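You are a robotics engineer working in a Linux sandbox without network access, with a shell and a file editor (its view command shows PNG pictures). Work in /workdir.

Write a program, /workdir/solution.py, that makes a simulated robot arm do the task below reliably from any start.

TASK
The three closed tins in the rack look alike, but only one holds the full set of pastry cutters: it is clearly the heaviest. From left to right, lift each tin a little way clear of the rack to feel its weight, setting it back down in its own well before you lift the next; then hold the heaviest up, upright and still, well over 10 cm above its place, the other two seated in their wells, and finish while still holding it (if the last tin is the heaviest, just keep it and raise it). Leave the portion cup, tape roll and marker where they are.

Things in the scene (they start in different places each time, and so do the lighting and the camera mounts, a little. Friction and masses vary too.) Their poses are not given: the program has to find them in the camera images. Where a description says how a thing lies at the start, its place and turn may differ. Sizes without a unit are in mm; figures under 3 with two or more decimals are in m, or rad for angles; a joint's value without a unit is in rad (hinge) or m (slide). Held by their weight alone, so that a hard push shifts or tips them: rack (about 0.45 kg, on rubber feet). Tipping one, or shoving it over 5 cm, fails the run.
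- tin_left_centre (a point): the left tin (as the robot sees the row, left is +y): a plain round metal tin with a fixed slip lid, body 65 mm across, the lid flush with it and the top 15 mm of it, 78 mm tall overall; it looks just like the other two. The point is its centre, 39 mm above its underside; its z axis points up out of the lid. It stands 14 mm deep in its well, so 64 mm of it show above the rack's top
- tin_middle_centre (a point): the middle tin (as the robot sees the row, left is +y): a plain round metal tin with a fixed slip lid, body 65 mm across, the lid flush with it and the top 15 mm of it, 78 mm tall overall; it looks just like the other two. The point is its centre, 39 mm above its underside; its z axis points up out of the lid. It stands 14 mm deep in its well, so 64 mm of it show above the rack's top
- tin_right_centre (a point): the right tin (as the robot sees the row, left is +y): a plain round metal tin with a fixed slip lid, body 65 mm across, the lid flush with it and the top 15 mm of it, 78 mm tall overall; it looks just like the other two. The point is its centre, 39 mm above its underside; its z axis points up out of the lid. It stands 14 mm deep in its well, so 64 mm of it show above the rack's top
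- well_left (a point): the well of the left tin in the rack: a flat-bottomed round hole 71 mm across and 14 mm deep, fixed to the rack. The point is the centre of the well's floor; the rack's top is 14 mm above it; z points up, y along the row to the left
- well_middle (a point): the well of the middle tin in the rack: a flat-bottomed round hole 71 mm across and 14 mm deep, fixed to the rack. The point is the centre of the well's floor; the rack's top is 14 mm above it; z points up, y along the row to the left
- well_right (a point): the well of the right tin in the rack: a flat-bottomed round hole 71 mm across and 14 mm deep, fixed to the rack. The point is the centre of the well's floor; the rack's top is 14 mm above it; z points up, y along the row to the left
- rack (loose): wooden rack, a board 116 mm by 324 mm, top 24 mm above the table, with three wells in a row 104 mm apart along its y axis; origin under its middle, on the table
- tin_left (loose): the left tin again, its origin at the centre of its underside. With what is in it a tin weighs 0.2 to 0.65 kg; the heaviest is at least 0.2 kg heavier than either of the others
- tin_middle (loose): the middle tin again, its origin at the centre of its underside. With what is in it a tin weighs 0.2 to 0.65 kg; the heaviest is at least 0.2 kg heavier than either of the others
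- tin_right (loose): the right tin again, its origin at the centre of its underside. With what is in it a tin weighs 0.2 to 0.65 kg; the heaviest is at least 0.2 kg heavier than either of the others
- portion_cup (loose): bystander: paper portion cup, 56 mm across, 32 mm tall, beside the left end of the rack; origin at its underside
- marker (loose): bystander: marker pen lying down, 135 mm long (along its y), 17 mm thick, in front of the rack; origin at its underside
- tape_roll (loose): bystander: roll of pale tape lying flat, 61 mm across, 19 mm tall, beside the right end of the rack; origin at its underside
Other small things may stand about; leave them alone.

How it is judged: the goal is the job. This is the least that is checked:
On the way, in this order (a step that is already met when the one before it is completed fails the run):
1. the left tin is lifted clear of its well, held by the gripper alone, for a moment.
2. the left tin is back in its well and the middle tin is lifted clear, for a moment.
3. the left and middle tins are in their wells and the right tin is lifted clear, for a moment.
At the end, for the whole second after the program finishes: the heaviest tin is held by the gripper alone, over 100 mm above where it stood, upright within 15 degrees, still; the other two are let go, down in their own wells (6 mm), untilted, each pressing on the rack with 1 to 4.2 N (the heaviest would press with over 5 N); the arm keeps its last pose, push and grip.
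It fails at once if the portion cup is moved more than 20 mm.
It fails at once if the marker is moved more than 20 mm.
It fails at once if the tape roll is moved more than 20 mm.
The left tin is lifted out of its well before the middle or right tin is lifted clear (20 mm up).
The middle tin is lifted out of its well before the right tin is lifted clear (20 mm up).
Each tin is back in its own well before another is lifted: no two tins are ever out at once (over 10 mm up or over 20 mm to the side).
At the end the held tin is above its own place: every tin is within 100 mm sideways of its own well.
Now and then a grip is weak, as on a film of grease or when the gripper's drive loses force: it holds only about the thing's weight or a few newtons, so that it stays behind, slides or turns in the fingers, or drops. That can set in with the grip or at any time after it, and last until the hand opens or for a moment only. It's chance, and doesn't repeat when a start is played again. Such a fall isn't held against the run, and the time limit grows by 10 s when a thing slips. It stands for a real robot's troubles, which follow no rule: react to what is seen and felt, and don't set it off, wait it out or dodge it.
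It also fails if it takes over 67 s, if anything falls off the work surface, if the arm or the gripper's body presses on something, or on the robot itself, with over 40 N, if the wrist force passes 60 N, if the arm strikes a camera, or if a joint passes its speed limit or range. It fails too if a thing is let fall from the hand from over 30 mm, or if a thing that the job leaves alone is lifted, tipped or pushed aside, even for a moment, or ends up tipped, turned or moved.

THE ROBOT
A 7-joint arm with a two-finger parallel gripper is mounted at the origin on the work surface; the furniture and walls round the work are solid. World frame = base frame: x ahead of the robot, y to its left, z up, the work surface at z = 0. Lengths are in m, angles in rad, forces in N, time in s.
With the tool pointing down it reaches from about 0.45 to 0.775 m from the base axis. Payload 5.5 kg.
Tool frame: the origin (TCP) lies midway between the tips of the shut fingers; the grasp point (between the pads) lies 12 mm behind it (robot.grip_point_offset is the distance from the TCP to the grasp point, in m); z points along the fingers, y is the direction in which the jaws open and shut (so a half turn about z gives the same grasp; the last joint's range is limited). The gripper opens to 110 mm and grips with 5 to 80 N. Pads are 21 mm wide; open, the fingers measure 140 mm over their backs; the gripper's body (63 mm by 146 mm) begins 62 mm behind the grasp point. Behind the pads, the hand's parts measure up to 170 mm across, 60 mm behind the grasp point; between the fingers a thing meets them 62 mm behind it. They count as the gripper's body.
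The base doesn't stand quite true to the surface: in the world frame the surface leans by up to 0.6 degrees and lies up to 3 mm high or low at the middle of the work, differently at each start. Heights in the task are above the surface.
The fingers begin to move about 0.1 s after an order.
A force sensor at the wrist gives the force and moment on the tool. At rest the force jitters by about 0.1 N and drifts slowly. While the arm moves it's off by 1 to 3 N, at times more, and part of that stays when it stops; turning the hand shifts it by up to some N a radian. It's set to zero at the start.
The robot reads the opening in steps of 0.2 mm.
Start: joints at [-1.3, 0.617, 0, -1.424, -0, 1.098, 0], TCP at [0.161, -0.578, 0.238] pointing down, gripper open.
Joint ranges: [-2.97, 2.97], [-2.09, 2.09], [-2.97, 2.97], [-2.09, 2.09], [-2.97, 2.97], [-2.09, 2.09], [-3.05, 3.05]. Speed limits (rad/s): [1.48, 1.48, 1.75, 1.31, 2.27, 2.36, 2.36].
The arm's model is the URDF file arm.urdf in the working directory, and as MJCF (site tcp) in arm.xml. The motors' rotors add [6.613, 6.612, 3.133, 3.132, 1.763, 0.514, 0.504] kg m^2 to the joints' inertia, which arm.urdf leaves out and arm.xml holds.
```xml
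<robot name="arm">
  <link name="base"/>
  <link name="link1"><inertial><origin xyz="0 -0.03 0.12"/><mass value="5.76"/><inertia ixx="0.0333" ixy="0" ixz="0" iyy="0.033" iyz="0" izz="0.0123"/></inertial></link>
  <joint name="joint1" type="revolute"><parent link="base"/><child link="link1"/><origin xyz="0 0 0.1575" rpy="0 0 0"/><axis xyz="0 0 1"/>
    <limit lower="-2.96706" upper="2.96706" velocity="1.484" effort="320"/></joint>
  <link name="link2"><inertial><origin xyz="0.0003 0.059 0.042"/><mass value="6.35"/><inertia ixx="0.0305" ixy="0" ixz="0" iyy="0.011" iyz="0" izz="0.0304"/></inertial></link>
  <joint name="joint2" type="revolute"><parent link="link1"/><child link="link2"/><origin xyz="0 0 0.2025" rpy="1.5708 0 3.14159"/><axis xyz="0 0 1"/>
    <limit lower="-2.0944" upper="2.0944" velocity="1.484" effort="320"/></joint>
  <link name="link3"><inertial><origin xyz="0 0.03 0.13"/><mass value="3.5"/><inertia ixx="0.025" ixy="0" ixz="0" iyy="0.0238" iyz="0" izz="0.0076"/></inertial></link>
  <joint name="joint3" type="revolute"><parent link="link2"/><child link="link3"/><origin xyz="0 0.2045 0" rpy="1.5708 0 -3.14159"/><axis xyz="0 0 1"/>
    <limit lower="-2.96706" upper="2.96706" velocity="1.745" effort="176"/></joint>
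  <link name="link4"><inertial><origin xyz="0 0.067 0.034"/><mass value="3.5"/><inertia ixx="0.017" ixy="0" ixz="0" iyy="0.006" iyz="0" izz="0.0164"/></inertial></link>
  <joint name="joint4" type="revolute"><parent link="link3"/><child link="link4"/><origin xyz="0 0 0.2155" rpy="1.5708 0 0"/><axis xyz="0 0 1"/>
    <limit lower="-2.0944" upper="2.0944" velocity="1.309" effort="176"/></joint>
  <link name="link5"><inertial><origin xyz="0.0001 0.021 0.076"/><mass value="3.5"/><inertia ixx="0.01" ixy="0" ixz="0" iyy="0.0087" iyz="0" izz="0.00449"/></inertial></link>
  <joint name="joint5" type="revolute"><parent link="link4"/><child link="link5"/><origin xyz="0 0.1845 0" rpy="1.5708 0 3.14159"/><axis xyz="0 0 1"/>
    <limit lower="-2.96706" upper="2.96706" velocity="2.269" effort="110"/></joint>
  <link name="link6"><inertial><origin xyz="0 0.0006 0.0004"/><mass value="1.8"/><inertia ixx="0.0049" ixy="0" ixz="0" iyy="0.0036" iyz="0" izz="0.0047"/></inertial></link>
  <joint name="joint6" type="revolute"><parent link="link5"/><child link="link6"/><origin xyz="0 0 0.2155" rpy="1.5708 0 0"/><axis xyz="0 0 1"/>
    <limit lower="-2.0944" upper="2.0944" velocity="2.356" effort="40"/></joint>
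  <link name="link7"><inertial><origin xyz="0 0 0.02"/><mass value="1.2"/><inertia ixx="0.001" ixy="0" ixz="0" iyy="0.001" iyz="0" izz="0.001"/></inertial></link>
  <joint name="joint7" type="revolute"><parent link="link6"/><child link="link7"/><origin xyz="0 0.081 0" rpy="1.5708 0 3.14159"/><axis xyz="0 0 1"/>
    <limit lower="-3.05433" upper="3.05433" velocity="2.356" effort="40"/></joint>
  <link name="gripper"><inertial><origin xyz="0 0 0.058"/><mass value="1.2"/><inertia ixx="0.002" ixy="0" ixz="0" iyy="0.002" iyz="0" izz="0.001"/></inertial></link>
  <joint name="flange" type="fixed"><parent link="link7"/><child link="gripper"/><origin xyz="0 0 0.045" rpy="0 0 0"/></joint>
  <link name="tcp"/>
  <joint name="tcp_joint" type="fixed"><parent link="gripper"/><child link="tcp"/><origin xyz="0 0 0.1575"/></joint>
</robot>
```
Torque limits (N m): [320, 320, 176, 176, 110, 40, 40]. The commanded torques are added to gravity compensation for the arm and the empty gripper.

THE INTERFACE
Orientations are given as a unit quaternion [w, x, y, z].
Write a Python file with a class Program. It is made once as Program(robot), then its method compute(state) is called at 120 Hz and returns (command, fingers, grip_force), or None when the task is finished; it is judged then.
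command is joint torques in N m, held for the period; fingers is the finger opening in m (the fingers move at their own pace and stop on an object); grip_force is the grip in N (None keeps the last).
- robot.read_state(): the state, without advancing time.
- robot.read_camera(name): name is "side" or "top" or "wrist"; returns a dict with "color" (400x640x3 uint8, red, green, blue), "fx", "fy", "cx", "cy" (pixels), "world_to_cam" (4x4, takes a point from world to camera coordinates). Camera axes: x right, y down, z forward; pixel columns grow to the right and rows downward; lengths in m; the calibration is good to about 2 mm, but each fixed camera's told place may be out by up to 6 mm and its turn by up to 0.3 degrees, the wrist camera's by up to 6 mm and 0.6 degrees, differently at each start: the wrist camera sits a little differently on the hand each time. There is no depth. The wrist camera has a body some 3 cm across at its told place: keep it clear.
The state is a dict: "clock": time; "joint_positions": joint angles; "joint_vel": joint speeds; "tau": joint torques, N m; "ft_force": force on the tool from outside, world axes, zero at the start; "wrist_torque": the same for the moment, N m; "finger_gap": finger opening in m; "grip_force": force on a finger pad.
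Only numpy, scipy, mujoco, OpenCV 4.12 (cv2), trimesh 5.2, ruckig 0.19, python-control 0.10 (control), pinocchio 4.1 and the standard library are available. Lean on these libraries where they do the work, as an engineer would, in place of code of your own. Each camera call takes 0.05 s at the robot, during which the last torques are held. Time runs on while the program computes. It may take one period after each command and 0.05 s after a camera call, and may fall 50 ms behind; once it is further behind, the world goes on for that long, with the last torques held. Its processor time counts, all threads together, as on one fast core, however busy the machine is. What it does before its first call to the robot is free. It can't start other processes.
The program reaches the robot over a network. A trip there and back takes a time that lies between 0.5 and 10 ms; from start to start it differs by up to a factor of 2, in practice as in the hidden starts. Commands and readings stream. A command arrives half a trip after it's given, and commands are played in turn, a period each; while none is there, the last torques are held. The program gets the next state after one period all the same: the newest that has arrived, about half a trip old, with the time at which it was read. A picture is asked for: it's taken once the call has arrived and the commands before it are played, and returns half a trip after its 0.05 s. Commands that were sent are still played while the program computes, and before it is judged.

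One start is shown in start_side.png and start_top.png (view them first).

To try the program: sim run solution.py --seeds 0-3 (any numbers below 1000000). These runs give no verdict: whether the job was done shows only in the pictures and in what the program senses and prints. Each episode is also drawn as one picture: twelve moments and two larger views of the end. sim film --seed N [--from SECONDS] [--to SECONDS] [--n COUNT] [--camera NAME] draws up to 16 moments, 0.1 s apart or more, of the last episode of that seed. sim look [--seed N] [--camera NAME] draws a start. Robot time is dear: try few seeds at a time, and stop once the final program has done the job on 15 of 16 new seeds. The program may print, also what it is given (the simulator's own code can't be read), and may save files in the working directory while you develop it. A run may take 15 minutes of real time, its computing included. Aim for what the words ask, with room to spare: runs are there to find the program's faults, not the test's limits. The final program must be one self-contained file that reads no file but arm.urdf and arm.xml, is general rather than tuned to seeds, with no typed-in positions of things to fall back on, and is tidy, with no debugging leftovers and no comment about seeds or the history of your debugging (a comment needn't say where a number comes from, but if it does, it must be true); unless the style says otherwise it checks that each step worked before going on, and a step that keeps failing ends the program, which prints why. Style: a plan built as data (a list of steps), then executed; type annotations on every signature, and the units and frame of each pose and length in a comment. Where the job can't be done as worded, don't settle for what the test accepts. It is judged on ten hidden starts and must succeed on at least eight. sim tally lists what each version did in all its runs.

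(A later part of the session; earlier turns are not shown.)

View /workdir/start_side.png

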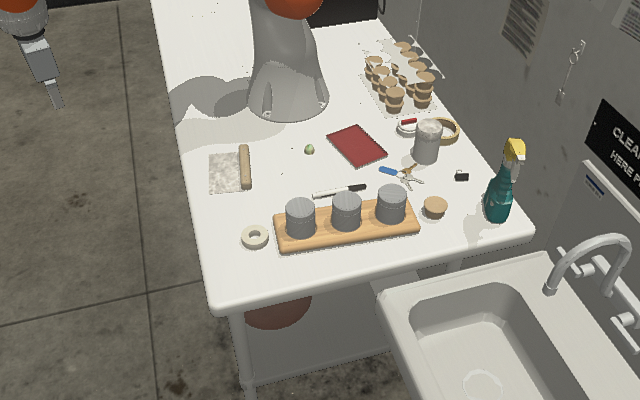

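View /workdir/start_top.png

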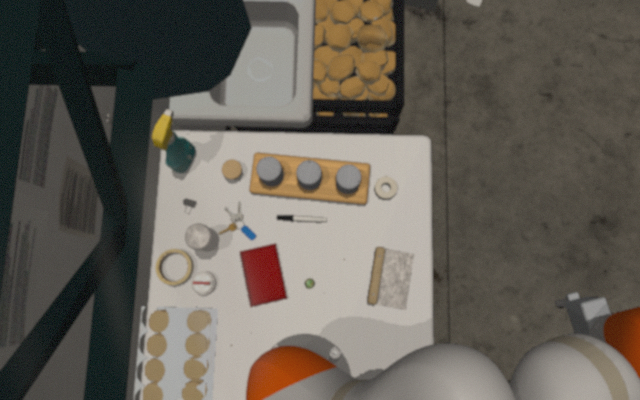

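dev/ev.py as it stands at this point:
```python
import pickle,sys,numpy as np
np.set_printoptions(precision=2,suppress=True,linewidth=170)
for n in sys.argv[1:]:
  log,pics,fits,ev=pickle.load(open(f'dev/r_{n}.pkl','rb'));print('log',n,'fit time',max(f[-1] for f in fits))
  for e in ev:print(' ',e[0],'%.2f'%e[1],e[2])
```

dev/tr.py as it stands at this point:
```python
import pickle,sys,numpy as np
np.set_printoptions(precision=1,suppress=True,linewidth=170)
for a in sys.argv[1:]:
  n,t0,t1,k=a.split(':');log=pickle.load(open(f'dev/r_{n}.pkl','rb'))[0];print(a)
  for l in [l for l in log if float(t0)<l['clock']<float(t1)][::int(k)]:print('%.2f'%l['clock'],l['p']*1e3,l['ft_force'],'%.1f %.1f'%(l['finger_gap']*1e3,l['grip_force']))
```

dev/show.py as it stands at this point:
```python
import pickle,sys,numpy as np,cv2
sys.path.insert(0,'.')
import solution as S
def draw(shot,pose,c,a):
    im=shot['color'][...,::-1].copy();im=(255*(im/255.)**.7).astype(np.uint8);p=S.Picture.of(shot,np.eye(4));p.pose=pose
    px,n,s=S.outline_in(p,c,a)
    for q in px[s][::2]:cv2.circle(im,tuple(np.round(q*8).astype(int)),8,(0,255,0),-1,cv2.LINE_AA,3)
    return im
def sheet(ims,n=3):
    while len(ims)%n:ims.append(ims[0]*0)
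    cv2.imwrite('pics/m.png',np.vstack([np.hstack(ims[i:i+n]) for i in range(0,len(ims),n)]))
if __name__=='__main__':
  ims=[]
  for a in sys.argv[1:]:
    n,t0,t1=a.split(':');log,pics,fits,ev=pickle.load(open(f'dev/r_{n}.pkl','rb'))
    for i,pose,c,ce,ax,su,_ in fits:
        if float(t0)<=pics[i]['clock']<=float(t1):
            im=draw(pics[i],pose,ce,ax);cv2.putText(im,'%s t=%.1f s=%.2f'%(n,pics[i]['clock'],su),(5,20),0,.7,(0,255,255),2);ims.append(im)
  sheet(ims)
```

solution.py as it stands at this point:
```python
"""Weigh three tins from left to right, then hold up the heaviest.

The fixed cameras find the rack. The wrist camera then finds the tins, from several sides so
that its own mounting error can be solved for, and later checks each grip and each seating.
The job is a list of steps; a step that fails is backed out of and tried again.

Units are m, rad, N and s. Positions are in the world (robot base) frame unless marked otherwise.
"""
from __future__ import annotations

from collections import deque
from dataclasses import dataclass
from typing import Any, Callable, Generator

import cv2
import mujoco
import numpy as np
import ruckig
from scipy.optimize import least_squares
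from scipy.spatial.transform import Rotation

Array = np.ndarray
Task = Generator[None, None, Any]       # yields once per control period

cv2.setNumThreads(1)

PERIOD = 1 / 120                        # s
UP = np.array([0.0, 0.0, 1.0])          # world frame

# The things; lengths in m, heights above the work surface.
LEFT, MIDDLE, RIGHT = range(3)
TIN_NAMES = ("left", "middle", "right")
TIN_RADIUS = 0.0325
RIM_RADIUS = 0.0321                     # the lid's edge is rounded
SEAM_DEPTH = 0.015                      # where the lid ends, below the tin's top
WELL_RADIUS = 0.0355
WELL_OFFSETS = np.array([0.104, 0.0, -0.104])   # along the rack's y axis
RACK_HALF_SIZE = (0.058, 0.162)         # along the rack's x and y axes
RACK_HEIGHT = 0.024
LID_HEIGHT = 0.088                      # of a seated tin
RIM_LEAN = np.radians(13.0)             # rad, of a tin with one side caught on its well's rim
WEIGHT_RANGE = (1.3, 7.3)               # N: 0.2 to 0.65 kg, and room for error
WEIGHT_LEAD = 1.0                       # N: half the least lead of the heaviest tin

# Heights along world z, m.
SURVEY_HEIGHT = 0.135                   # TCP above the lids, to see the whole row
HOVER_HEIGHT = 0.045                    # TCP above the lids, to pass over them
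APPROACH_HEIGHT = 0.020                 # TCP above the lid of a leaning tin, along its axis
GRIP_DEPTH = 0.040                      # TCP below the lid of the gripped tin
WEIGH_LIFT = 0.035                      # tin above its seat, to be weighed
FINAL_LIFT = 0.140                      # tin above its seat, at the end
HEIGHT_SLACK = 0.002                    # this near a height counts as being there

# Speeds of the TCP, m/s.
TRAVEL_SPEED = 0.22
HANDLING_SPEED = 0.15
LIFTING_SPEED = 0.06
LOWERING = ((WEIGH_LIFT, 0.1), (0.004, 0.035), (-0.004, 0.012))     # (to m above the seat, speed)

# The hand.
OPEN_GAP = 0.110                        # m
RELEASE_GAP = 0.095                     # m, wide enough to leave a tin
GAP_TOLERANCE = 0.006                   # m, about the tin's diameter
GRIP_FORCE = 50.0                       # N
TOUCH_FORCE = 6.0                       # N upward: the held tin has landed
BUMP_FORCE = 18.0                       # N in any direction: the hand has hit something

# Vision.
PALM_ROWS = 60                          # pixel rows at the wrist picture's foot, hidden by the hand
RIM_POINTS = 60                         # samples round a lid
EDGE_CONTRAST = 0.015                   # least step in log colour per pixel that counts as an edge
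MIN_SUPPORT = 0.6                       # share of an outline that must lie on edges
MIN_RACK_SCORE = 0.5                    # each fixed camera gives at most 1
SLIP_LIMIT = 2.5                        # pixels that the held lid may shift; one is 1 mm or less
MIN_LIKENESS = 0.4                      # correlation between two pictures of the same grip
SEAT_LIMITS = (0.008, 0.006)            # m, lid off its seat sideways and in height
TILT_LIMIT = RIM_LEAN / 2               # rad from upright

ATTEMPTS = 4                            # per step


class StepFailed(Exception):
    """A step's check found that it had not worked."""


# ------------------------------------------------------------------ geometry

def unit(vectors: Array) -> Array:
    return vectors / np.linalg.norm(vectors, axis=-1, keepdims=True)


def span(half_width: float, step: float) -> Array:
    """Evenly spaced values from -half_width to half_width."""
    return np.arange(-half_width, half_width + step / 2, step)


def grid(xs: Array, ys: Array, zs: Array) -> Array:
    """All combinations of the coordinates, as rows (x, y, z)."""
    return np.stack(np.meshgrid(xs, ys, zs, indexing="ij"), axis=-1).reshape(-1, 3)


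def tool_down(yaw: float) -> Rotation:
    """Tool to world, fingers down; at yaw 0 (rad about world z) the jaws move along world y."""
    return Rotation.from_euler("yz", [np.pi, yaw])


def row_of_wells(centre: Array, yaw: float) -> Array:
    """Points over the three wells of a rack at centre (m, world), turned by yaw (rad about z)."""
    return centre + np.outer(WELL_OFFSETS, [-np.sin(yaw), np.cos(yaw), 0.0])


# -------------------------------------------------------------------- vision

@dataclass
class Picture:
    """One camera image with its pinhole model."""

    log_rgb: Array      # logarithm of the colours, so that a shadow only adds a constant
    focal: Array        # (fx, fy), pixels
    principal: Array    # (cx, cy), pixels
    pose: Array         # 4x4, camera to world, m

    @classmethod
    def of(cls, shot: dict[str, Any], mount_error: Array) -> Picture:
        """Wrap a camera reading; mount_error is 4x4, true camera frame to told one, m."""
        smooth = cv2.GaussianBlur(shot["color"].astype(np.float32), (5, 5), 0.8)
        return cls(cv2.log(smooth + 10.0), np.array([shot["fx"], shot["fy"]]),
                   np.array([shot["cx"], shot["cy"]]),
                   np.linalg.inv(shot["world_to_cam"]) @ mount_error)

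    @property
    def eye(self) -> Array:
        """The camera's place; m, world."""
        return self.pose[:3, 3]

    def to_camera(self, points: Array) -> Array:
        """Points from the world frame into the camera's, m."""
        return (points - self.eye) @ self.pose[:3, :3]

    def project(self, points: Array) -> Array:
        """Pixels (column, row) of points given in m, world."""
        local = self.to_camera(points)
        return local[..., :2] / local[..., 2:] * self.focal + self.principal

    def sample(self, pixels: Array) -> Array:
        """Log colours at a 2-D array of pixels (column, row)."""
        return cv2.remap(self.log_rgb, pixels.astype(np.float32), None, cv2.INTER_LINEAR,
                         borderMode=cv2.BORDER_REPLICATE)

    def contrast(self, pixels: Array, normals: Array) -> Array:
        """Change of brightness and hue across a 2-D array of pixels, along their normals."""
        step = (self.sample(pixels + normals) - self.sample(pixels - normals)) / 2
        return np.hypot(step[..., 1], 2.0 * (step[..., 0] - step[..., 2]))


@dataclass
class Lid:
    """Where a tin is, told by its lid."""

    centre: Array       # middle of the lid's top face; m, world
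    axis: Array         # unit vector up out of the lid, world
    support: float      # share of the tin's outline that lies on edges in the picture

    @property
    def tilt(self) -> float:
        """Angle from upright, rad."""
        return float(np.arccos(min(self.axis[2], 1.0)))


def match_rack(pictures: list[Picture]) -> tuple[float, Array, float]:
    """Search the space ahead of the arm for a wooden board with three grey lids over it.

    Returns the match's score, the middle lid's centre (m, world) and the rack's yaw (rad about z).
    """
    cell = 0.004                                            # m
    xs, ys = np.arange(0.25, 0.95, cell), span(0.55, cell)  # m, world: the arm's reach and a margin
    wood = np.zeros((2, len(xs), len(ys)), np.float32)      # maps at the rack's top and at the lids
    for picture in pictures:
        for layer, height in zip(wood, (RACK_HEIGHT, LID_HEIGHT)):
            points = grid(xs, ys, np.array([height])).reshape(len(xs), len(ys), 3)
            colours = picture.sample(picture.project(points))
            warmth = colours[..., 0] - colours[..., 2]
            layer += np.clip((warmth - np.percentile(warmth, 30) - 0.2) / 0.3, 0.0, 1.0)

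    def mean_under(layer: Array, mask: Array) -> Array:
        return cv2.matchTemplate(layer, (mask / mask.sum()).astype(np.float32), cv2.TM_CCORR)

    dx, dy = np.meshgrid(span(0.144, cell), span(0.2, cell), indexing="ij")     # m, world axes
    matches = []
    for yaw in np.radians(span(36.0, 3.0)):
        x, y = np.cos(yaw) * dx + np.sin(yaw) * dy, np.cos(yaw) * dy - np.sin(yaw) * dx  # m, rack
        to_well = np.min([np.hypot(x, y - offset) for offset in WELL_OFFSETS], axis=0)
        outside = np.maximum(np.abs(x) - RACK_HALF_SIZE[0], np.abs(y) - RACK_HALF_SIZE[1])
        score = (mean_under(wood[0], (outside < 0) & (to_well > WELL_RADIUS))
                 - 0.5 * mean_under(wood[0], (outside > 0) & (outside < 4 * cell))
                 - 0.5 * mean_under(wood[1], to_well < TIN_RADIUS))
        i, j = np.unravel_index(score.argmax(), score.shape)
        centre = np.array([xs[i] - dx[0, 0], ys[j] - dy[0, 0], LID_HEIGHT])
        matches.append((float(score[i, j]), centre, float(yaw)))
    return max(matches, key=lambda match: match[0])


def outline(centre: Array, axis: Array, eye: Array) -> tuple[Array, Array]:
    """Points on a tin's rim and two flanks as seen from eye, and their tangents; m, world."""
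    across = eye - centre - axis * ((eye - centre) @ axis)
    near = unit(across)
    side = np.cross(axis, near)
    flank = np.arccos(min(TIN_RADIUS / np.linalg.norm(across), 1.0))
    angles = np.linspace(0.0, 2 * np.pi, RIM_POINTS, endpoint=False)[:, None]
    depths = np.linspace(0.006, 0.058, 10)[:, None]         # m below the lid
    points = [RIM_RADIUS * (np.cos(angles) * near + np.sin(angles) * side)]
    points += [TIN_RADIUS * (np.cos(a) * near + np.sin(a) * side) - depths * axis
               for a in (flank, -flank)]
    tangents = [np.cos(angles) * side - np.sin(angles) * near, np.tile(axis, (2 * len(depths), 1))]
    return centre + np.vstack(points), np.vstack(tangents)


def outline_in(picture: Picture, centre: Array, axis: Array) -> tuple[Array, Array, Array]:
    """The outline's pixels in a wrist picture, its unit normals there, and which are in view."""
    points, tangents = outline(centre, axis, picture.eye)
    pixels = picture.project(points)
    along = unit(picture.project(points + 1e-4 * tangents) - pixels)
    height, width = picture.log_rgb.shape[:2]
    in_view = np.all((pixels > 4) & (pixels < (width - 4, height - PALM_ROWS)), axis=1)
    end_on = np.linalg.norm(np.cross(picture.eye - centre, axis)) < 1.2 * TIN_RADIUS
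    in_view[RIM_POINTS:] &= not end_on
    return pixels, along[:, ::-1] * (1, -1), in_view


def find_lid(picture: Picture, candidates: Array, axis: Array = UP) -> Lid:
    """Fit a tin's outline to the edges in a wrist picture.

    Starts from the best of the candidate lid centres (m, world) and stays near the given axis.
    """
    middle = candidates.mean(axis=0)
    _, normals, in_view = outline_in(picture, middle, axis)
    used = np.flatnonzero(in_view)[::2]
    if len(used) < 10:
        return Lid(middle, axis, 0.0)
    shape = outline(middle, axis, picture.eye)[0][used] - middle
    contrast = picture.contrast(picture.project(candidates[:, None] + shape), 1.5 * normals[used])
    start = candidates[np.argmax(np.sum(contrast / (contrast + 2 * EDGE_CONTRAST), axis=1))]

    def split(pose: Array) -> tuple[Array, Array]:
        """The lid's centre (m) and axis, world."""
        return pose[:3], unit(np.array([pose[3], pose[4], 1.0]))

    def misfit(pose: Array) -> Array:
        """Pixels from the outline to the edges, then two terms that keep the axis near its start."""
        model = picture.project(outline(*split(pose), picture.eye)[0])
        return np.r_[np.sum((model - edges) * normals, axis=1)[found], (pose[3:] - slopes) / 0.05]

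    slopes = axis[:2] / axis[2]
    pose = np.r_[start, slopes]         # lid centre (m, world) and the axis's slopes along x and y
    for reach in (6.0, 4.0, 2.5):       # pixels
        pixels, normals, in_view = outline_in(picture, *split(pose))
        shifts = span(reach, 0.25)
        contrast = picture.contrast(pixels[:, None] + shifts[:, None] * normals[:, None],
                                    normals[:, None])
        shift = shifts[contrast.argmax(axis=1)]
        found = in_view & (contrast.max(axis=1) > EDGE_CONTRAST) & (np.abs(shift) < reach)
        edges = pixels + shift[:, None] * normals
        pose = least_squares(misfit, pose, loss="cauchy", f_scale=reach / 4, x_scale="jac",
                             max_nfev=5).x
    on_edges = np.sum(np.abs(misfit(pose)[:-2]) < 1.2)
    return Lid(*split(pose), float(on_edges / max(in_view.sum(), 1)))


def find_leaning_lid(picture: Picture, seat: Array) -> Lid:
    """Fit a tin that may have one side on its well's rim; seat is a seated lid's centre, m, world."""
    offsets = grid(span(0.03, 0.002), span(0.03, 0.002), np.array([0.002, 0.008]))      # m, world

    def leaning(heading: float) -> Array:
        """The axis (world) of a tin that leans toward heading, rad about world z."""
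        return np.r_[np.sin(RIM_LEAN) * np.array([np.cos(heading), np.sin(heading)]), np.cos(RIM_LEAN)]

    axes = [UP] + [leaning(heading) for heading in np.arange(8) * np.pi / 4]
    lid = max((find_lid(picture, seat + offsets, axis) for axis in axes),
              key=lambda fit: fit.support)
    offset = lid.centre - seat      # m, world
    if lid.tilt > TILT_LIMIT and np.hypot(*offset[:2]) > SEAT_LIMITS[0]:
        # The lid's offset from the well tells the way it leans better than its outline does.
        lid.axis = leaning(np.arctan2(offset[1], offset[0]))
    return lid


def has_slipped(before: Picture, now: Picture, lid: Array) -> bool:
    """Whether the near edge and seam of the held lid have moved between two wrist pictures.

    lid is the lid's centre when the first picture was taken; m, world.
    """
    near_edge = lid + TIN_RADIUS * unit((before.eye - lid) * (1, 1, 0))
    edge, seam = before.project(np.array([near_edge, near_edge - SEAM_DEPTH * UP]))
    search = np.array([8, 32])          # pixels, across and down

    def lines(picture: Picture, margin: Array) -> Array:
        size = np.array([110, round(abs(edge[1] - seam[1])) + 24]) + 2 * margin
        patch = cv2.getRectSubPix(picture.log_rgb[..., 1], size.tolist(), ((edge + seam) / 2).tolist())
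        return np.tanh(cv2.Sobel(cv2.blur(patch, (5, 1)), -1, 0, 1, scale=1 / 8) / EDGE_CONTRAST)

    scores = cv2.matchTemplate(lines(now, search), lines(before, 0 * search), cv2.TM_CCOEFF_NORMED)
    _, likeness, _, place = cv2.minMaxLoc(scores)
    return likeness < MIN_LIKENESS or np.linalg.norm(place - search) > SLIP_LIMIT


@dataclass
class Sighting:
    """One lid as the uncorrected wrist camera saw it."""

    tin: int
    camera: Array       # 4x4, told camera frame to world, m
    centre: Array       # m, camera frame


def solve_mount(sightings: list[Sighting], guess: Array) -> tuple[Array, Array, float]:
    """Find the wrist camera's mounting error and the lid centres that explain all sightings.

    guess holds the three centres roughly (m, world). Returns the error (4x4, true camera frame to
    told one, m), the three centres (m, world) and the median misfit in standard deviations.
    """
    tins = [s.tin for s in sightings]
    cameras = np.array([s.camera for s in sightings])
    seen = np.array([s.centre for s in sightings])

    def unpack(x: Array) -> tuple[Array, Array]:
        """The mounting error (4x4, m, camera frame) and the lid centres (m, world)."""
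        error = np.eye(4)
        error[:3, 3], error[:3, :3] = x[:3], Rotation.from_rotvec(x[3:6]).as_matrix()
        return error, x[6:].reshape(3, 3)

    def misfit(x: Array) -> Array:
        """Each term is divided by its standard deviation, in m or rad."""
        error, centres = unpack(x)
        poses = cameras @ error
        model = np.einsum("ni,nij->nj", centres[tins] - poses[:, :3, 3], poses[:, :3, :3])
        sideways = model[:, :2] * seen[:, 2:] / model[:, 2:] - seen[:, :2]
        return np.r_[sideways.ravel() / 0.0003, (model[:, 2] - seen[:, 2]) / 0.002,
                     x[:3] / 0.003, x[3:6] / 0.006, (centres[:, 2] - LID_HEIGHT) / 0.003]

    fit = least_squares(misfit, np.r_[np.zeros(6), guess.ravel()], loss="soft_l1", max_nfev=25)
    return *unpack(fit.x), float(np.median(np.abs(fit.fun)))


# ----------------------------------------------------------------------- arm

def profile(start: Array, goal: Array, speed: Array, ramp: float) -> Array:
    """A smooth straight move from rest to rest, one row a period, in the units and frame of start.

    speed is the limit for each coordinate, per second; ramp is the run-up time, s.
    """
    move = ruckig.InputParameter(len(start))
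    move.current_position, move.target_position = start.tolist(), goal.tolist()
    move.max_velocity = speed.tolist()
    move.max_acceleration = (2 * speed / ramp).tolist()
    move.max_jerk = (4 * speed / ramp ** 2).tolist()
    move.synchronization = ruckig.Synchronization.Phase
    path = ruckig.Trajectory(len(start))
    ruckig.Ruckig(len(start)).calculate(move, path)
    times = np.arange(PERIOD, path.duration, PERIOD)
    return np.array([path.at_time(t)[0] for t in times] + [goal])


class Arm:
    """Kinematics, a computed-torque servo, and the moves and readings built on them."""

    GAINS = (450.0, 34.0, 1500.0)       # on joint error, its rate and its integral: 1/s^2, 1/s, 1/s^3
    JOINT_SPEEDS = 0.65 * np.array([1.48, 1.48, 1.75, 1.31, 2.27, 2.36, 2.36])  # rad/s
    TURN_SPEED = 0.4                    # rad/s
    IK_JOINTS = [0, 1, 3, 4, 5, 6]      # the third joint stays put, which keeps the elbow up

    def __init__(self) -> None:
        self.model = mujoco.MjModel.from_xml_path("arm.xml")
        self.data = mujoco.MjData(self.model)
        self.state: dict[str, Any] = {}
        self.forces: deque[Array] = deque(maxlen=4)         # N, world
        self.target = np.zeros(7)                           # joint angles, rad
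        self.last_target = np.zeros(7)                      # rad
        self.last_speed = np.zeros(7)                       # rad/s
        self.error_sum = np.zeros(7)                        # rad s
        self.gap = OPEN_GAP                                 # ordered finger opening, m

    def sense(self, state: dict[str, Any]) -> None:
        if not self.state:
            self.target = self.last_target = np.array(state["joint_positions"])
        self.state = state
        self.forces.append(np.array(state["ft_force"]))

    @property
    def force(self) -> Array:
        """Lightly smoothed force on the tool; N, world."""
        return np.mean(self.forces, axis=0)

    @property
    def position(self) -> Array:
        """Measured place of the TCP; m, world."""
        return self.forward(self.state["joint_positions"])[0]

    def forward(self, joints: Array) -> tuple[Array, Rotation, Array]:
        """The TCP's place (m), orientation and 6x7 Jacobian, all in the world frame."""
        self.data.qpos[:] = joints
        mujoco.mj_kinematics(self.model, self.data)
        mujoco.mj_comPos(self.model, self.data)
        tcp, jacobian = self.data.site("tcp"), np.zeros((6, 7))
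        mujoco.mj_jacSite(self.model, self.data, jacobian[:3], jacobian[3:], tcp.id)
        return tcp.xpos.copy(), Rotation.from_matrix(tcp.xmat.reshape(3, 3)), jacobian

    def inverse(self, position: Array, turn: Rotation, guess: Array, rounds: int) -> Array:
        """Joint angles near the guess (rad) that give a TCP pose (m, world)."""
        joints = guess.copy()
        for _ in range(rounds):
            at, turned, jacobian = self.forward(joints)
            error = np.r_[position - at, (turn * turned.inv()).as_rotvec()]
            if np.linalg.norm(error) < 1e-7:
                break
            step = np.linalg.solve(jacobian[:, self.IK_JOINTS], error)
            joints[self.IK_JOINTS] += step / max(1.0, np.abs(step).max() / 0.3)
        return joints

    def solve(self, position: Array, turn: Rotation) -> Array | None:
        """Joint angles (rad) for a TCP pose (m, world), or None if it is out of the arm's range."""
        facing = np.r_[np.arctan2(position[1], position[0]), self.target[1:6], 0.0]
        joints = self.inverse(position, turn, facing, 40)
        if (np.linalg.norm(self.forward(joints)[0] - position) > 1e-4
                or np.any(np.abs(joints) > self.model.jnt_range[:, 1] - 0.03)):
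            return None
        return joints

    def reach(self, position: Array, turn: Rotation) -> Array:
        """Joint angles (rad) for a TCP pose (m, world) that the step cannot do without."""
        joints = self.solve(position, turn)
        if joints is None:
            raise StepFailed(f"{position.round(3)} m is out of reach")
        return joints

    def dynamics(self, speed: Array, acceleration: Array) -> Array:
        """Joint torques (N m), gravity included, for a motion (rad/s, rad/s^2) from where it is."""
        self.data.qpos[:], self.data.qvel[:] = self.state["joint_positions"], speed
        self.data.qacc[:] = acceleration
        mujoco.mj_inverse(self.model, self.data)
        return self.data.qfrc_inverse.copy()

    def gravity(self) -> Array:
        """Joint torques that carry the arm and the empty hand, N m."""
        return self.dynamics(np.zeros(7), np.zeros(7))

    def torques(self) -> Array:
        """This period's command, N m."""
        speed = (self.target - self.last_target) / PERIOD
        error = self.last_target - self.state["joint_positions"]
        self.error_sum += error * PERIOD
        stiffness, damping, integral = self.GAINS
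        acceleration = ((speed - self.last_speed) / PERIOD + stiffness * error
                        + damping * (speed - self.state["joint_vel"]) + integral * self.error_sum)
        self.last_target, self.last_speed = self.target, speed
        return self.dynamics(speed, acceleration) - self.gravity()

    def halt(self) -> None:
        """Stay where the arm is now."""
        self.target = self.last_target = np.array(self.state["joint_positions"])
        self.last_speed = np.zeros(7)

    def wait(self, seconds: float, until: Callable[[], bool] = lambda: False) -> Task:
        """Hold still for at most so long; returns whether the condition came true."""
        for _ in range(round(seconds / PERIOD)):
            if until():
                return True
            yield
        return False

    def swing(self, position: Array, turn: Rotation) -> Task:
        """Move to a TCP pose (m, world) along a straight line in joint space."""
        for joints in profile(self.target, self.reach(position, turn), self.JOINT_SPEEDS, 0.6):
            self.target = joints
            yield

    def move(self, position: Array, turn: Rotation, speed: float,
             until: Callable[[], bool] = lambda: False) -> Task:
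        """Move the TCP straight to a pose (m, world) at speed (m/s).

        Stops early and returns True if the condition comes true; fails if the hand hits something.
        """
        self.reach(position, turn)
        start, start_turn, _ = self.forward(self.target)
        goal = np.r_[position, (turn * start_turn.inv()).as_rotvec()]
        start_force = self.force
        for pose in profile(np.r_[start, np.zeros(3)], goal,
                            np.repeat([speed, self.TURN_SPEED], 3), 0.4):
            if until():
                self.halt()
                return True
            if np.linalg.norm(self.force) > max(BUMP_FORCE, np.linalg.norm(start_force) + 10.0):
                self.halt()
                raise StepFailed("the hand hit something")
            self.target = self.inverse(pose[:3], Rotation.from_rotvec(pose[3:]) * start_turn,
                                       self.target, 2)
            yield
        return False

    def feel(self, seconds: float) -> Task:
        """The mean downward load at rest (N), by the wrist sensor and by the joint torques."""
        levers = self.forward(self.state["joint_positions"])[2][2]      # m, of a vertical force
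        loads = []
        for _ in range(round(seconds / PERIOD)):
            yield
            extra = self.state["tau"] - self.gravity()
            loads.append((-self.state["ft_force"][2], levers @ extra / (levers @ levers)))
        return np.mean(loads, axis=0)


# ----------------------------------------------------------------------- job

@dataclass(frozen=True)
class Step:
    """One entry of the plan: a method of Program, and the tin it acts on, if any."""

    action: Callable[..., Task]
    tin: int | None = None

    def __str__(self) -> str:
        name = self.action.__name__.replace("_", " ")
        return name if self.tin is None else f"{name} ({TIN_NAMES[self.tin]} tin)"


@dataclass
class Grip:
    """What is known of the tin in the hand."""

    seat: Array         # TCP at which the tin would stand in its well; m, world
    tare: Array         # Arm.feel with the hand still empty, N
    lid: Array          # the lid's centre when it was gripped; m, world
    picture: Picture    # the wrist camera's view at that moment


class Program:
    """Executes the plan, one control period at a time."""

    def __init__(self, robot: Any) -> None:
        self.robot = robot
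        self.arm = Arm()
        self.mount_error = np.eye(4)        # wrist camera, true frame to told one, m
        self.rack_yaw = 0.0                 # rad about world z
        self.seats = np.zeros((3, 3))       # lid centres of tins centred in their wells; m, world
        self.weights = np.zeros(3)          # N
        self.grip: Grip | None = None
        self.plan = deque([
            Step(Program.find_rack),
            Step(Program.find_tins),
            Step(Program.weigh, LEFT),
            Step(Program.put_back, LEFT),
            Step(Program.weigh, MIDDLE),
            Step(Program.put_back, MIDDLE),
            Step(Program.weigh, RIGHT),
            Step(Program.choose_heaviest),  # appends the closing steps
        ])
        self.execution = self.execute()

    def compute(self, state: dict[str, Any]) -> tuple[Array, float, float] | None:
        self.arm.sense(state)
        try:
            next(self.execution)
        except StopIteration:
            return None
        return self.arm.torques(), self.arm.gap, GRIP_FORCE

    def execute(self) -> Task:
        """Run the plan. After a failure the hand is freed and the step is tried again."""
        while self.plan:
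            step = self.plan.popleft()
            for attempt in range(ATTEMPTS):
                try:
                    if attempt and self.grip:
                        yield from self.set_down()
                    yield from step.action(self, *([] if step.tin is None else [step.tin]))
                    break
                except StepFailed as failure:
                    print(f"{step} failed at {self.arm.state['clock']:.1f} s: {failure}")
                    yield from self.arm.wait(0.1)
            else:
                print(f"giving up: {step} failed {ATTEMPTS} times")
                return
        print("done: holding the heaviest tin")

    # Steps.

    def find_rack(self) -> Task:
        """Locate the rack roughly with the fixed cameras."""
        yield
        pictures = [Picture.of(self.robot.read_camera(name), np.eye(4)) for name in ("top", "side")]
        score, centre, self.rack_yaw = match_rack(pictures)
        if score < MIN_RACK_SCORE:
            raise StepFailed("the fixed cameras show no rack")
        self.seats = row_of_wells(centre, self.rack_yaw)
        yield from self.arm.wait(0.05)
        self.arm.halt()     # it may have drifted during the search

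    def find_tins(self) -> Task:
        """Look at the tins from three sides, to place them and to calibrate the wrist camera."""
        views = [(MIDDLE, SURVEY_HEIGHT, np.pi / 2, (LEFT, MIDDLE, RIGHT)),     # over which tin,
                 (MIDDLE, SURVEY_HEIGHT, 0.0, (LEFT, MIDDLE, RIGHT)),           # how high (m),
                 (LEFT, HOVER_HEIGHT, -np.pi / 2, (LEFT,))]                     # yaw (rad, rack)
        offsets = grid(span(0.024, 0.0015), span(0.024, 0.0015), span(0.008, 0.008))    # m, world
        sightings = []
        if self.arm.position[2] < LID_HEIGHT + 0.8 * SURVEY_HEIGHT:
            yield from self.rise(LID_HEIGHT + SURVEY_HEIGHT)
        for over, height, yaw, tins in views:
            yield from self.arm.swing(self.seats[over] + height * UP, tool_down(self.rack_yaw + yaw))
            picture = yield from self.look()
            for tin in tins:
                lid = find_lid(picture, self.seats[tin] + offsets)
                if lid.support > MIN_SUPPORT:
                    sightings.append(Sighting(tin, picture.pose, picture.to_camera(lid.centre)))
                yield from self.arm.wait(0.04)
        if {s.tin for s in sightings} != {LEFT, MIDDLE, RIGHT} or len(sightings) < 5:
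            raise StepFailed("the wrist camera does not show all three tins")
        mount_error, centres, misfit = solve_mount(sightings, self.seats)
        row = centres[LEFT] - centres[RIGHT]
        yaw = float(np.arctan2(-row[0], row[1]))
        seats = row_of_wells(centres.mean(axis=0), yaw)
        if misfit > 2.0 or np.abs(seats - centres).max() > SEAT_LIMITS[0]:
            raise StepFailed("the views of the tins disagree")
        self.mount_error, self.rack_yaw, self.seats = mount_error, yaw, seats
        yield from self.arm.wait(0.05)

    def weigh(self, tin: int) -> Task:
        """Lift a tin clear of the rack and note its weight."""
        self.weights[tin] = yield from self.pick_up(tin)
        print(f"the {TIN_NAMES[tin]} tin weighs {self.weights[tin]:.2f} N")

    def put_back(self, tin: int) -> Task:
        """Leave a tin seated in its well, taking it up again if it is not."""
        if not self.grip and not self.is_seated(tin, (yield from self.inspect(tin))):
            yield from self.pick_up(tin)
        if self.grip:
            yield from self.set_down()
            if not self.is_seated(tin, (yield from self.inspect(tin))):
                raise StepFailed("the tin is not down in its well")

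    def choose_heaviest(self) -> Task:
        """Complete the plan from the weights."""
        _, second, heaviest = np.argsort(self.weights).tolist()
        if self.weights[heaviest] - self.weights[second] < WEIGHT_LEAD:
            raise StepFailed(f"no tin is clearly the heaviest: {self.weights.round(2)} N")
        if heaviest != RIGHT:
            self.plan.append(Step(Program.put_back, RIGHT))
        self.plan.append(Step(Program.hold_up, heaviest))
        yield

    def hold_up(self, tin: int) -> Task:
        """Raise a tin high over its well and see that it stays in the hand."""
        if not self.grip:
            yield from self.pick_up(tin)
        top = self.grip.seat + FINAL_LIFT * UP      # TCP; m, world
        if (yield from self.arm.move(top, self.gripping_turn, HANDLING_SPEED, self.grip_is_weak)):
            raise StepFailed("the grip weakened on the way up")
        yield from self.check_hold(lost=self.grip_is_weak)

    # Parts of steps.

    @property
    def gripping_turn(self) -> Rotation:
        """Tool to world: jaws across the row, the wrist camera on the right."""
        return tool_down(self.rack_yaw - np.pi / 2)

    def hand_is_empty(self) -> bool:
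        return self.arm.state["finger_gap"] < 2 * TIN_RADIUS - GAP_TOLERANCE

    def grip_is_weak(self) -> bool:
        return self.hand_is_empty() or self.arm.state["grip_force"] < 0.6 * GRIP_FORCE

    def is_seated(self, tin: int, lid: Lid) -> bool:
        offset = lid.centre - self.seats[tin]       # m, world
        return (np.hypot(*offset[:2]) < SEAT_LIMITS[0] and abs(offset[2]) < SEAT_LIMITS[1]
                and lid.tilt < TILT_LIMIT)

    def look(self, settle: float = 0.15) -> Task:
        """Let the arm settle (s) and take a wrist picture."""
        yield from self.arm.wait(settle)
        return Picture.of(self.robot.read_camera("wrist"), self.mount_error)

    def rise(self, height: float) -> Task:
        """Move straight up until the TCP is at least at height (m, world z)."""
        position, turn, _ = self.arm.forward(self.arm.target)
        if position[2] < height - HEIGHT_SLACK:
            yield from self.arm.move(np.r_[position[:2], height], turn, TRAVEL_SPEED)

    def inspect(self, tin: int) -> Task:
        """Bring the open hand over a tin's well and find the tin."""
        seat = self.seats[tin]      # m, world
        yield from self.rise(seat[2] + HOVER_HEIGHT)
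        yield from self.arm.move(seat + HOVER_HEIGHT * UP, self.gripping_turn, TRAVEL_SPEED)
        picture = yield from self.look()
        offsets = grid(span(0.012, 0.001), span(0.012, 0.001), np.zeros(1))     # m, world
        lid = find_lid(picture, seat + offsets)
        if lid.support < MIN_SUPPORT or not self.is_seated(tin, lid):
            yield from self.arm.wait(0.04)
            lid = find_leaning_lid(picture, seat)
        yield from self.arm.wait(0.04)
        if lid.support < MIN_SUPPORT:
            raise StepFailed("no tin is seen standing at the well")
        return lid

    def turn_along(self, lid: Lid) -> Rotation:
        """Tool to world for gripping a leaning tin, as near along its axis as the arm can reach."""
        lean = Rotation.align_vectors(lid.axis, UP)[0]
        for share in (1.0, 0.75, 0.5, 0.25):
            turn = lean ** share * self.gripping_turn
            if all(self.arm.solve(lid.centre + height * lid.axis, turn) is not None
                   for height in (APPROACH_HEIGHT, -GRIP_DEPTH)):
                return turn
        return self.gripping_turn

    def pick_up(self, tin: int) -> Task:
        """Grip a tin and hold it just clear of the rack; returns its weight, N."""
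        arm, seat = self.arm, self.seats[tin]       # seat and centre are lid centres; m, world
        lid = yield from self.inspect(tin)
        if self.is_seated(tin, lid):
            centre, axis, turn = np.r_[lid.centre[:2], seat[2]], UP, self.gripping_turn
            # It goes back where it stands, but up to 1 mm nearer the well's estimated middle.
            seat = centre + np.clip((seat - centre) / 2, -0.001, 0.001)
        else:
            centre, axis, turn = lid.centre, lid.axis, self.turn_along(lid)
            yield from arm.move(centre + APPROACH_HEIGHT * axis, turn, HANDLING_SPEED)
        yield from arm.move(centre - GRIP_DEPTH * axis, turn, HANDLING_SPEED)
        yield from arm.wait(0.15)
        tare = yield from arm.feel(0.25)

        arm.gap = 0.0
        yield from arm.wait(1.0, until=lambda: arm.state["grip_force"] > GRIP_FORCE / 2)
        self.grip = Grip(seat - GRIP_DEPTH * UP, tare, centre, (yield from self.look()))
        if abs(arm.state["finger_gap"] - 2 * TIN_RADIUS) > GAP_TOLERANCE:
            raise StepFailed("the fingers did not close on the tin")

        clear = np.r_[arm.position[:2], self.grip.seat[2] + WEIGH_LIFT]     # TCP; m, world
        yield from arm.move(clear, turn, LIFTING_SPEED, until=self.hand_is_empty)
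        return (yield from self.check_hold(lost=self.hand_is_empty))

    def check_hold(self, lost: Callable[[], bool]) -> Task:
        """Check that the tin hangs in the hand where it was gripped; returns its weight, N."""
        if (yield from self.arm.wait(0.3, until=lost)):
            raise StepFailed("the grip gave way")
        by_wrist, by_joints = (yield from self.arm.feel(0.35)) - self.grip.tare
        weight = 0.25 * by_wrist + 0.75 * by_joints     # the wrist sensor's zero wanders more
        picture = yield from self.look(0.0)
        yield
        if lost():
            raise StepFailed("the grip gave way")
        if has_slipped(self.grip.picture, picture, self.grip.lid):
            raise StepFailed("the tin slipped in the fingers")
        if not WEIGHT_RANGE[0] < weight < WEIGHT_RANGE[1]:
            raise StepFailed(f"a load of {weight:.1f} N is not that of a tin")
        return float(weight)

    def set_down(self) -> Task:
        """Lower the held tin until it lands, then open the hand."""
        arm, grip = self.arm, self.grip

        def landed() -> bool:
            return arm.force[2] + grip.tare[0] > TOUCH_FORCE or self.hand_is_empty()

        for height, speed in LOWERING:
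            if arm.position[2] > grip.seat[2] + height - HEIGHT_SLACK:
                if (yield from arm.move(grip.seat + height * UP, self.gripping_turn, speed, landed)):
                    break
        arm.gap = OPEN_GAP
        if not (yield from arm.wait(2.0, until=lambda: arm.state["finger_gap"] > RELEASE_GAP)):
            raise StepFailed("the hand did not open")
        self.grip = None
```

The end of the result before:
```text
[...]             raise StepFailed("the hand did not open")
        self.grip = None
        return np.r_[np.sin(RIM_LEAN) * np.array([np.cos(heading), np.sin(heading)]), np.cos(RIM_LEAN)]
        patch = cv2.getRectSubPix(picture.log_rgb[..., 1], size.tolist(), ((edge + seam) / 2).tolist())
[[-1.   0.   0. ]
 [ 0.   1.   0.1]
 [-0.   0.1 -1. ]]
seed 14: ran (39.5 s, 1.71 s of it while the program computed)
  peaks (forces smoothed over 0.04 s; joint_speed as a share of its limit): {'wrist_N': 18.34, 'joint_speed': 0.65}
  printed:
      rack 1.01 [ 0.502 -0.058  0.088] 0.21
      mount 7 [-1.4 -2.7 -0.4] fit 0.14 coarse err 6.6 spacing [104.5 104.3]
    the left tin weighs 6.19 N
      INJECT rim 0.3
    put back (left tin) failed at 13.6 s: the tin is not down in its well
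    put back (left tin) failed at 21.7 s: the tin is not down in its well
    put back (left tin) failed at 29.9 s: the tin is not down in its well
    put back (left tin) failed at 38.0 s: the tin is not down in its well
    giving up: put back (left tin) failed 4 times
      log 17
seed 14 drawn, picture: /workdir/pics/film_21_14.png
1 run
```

```bash
cd /workdir; python dev/ev.py 17; python dev/tr.py 17:15.5:21:14;  python dev/show.py 17:13:38
```

View /workdir/pics/film_21_14.png

```text
log 17 fit time 0.051962314999999926
  seat 6.94 [-0.1   0.58 -0.18  2.22  0.93]
  seat 7.04 [-0.1   0.58 -0.18  2.22  0.93]
  feel 8.41 [-0.09  0.09]
  feel 10.51 [6.3  6.21]
  hand 10.51 [0.   0.   0.78]
  seat 13.28 [-9.95 -4.64  4.63  6.94  0.66]
  seat 13.57 [-13.17  -1.88   4.71  13.     0.88]
  seat 14.09 [-13.19  -1.89   4.57  13.     0.85]
  seat 14.55 [-13.17  -2.03   4.89  13.     0.86]
  feel 16.47 [0.35 0.1 ]
  feel 18.46 [6.59 6.23]
  hand 18.46 [-1.    0.    0.78]
  seat 21.73 [-12.73  -1.96   5.49  13.     0.84]
  seat 22.33 [-12.98  -1.75   4.7   13.     0.88]
  seat 22.49 [-9.59 -4.78  5.59  7.54  0.62]
  seat 22.85 [-12.99  -1.75   4.79  13.     0.88]
  feel 24.77 [0.34 0.08]
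  feel 26.76 [6.33 6.25]
  hand 26.76 [-1.    0.    0.77]
  seat 29.94 [-12.74  -2.16   5.93  13.     0.81]
  seat 30.46 [-12.83  -1.98   5.38  13.     0.81]
  seat 30.62 [-10.33  -3.66   3.82   6.56   0.61]
  seat 30.89 [-12.94  -1.9    5.02  13.     0.86]
  feel 32.81 [0.45 0.09]
  feel 34.79 [5.88 6.23]
  hand 34.79 [0.   0.   0.78]
  seat 38.03 [-12.92  -2.     5.37  13.     0.84]
17:15.5:21:14
15.51 [467.9  36.3 103.5] [ 0.4 -1.   2.2] 110.0 0.0
15.62 [471.3  36.8  88.7] [ 0.5  0.6 -0.3] 110.0 0.0
15.74 [475.1  37.4  72. ] [-1.1  1.9 -0.7] 110.0 0.0
15.86 [478.   37.8  59.3] [ 0.9  0.5 -2.3] 110.0 0.0
15.97 [479.1  38.   54.5] [-0.3  0.8 -1.3] 110.0 0.0
16.09 [479.3  38.   53.9] [-0.1  0.4 -0.3] 110.0 0.0
16.21 [479.3  38.1  53.8] [ 0.1  0.6 -0.5] 110.0 0.0
16.32 [479.3  38.1  53.9] [-0.   0.4 -0.5] 110.0 0.0
16.44 [479.3  38.   53.9] [ 0.1  0.2 -0.1] 110.0 0.0
16.56 [479.2  38.   53.9] [ 0.1  0.2 -0.4] 110.0 0.0
16.68 [479.2  38.1  53.9] [ 0.2  0.2 -0.5] 81.0 0.0
16.79 [478.8  37.9  53.8] [-0.9 -0.1 -0.9] 66.4 47.5
16.96 [478.7  38.   53.8] [-1.1 -0.4 -1.3] 66.4 47.4
17.07 [478.6  38.   54.6] [-0.2  0.1 -6.9] 66.4 47.5
17.19 [479.   38.   58.7] [ 0.1  0.2 -6.8] 66.4 47.5
17.31 [479.   38.   65.3] [-0.4  0.8 -7.2] 66.4 47.5
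17.43 [478.9  38.   72.3] [-0.1  0.7 -5.3] 66.4 47.5
17.54 [478.8  38.   78.6] [-0.2  0.1 -6.2] 66.4 47.5
17.66 [478.7  37.9  82.2] [-0.  -0.  -6.1] 66.4 47.5
17.77 [478.7  37.9  83. ] [-0.2  0.4 -6.3] 66.4 47.5
17.89 [478.7  38.   83.1] [-0.3  0.3 -6.5] 66.4 47.5
18.01 [478.7  38.   83.1] [-0.3  0.2 -6.5] 66.4 47.5
18.12 [478.7  37.9  83.1] [-0.   0.2 -6.5] 66.4 47.5
18.24 [478.7  38.   83. ] [-0.1 -0.  -6.6] 66.4 47.5
18.36 [478.8  38.   83.1] [-0.2  0.2 -6.7] 66.4 47.5
18.53 [478.7  38.   83. ] [-0.1  0.3 -6.6] 66.4 47.5
18.65 [478.9  38.   83. ] [-0.8  0.1 -6.6] 66.4 47.5
18.77 [479.8  38.1  83. ] [-0.8  0.4 -5.7] 66.4 47.5
18.88 [481.3  38.4  83. ] [ 0.3 -0.3 -6.9] 66.4 47.5
19.00 [482.8  38.6  83. ] [ 0.1 -0.3 -6.5] 66.4 47.5
19.12 [483.5  38.7  83. ] [ 0.4  0.4 -6.5] 66.4 47.5
19.23 [483.6  38.7  83. ] [ 0.3  0.1 -6.5] 66.4 47.5
19.35 [483.6  38.7  82.9] [-0.  -0.2 -6.2] 66.4 47.5
19.47 [483.5  38.7  81.4] [-0.  -0.1 -5.4] 66.4 47.5
19.58 [483.5  38.7  78. ] [-0.4  0.3 -5.9] 66.4 47.5
19.70 [483.5  38.7  74. ] [ 0.1  0.2 -7.1] 66.4 47.5
19.82 [483.5  38.7  69.9] [-0.1  0.5 -6.7] 66.4 47.5
19.93 [483.5  38.7  65.9] [ 0.3  0.2 -5.9] 66.4 47.5
20.05 [483.5  38.7  61.8] [ 0.2  0.8 -6.2] 66.4 47.5
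20.17 [483.6  38.7  57.8] [-4.2 -0.2 16.3] 66.4 48.5
20.28 [483.7  38.7  58.2] [-1.1  0.2 -1.1] 67.9 0.5
20.40 [483.8  38.8  58.1] [-0.3  0.3 -0.4] 101.2 0.0
20.52 [484.   38.8  60.7] [ 0.   0.1 -2. ] 109.3 0.0
20.63 [483.9  38.8  73.4] [ 1.  -1.8 -0.7] 110.0 0.0
20.75 [483.9  38.8  94.6] [-0.5 -0.7 -0.6] 110.0 0.0
20.87 [483.8  38.8 116.1] [0.9 0.5 1.3] 110.0 0.0
20.98 [483.7  38.7 129.5] [0.6 0.4 0.6] 110.0 0.0
```

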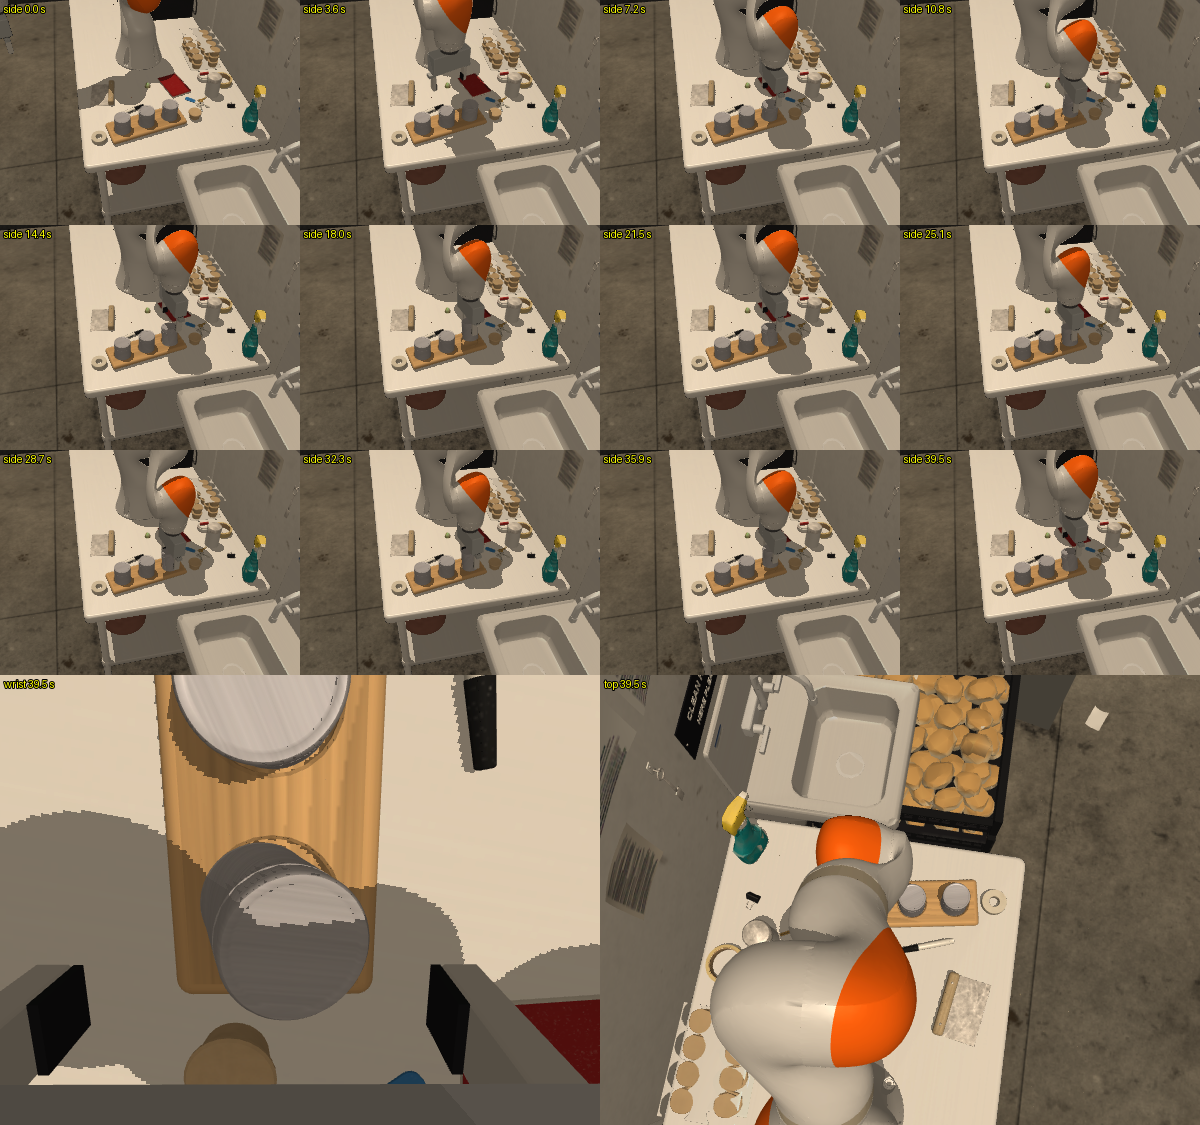

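```bash
cd /workdir; python - <<'E'
exec(open('dev/ed.py').read())
rep('''    tare: Array         # Arm.feel''','''    upright: Rotation   # tool to world at which the tin is upright
    tare: Array         # Arm.feel''')
rep('''        self.grip = Grip(seat - GRIP_DEPTH * UP, tare, centre, (yield from self.look()))
''','''        upright = Rotation.align_vectors(UP, axis)[0] * turn
        self.grip = Grip(seat - GRIP_DEPTH * UP, upright, tare, centre, (yield from self.look()))
''')
rep("top, self.gripping_turn, HANDLING","top, self.grip.upright, HANDLING")
rep("height * UP, self.gripping_turn, speed, landed","height * UP, grip.upright, speed, landed")
rep('''        return np.r_[np.sin(RIM_LEAN) * np.array([np.cos(heading), np.sin(heading)]), np.cos(RIM_LEAN)]
''','''        return Rotation.from_euler("yz", [RIM_LEAN, heading]).apply(UP)
''')
rep('''        patch = cv2.getRectSubPix(picture.log_rgb[..., 1], size.tolist(), ((edge + seam) / 2).tolist())
''','''        patch = cv2.getRectSubPix(picture.log_rgb[..., 1], size.tolist(), middle.tolist())
''')
rep('''    search = np.array([8, 32])          # pixels, across and down

    def lines(picture: Picture, margin: Array) -> Array:
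''','''    middle = (edge + seam) / 2          # pixels
    search = np.array([8, 32])          # pixels, across and down

    def lines(picture: Picture, margin: Array) -> Array:
        """The level edges in a patch over edge and seam, widened by margin (pixels)."""
''')
rep('''        if self.arm.position[2] < LID_HEIGHT + 0.8 * SURVEY_HEIGHT:
            yield from self.rise(LID_HEIGHT + SURVEY_HEIGHT)
''','''        yield from self.rise(LID_HEIGHT + SURVEY_HEIGHT)
''')
rep('''        views = [(MIDDLE, SURVEY_HEIGHT, np.pi / 2, (LEFT, MIDDLE, RIGHT)),     # over which tin,
                 (MIDDLE, SURVEY_HEIGHT, 0.0, (LEFT, MIDDLE, RIGHT)),           # how high (m),
                 (LEFT, HOVER_HEIGHT, -np.pi / 2, (LEFT,))]                     # yaw (rad, rack)
''','''        # Over which tin, TCP above its lid (m), yaw from the rack's (rad), and the tins in view.
        views = [(MIDDLE, SURVEY_HEIGHT, np.pi / 2, (LEFT, MIDDLE, RIGHT)),
                 (MIDDLE, SURVEY_HEIGHT, 0.0, (LEFT, MIDDLE, RIGHT)),
                 (LEFT, HOVER_HEIGHT, -np.pi / 2, (LEFT,))]
''')
rep('''-> tuple[Array, float, float] | None:
        self.arm.sense''','''-> tuple[Array, float, float] | None:
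        """Joint torques (N m), finger opening (m) and grip force (N), or None when finished."""
        self.arm.sense''')
rep('''    def find_rack(self) -> Task:''','''    def find_rack(self) -> Task:''')
save()
E
python dev/mk.py dev/faults.py dev/inj.py && sim run dev/faults.py --seeds 14
```

```text
seed 14: ran (47.81 s, 0.62 s of it while the program computed)
  peaks (forces smoothed over 0.04 s; joint_speed as a share of its limit): {'wrist_N': 18.34, 'joint_speed': 0.65}
  printed:
      rack 1.01 [ 0.502 -0.058  0.088] 0.21
      mount 7 [-1.4 -2.7 -0.4] fit 0.14 coarse err 6.6 spacing [104.5 104.3]
    the left tin weighs 6.19 N
      INJECT rim 0.3
    put back (left tin) failed at 13.5 s: the tin is not down in its well
    the middle tin weighs 2.11 N
    the right tin weighs 2.17 N
    done: holding the heaviest tin
      log 18
seed 14 drawn, picture: /workdir/pics/film_22_14.png
1 run
```

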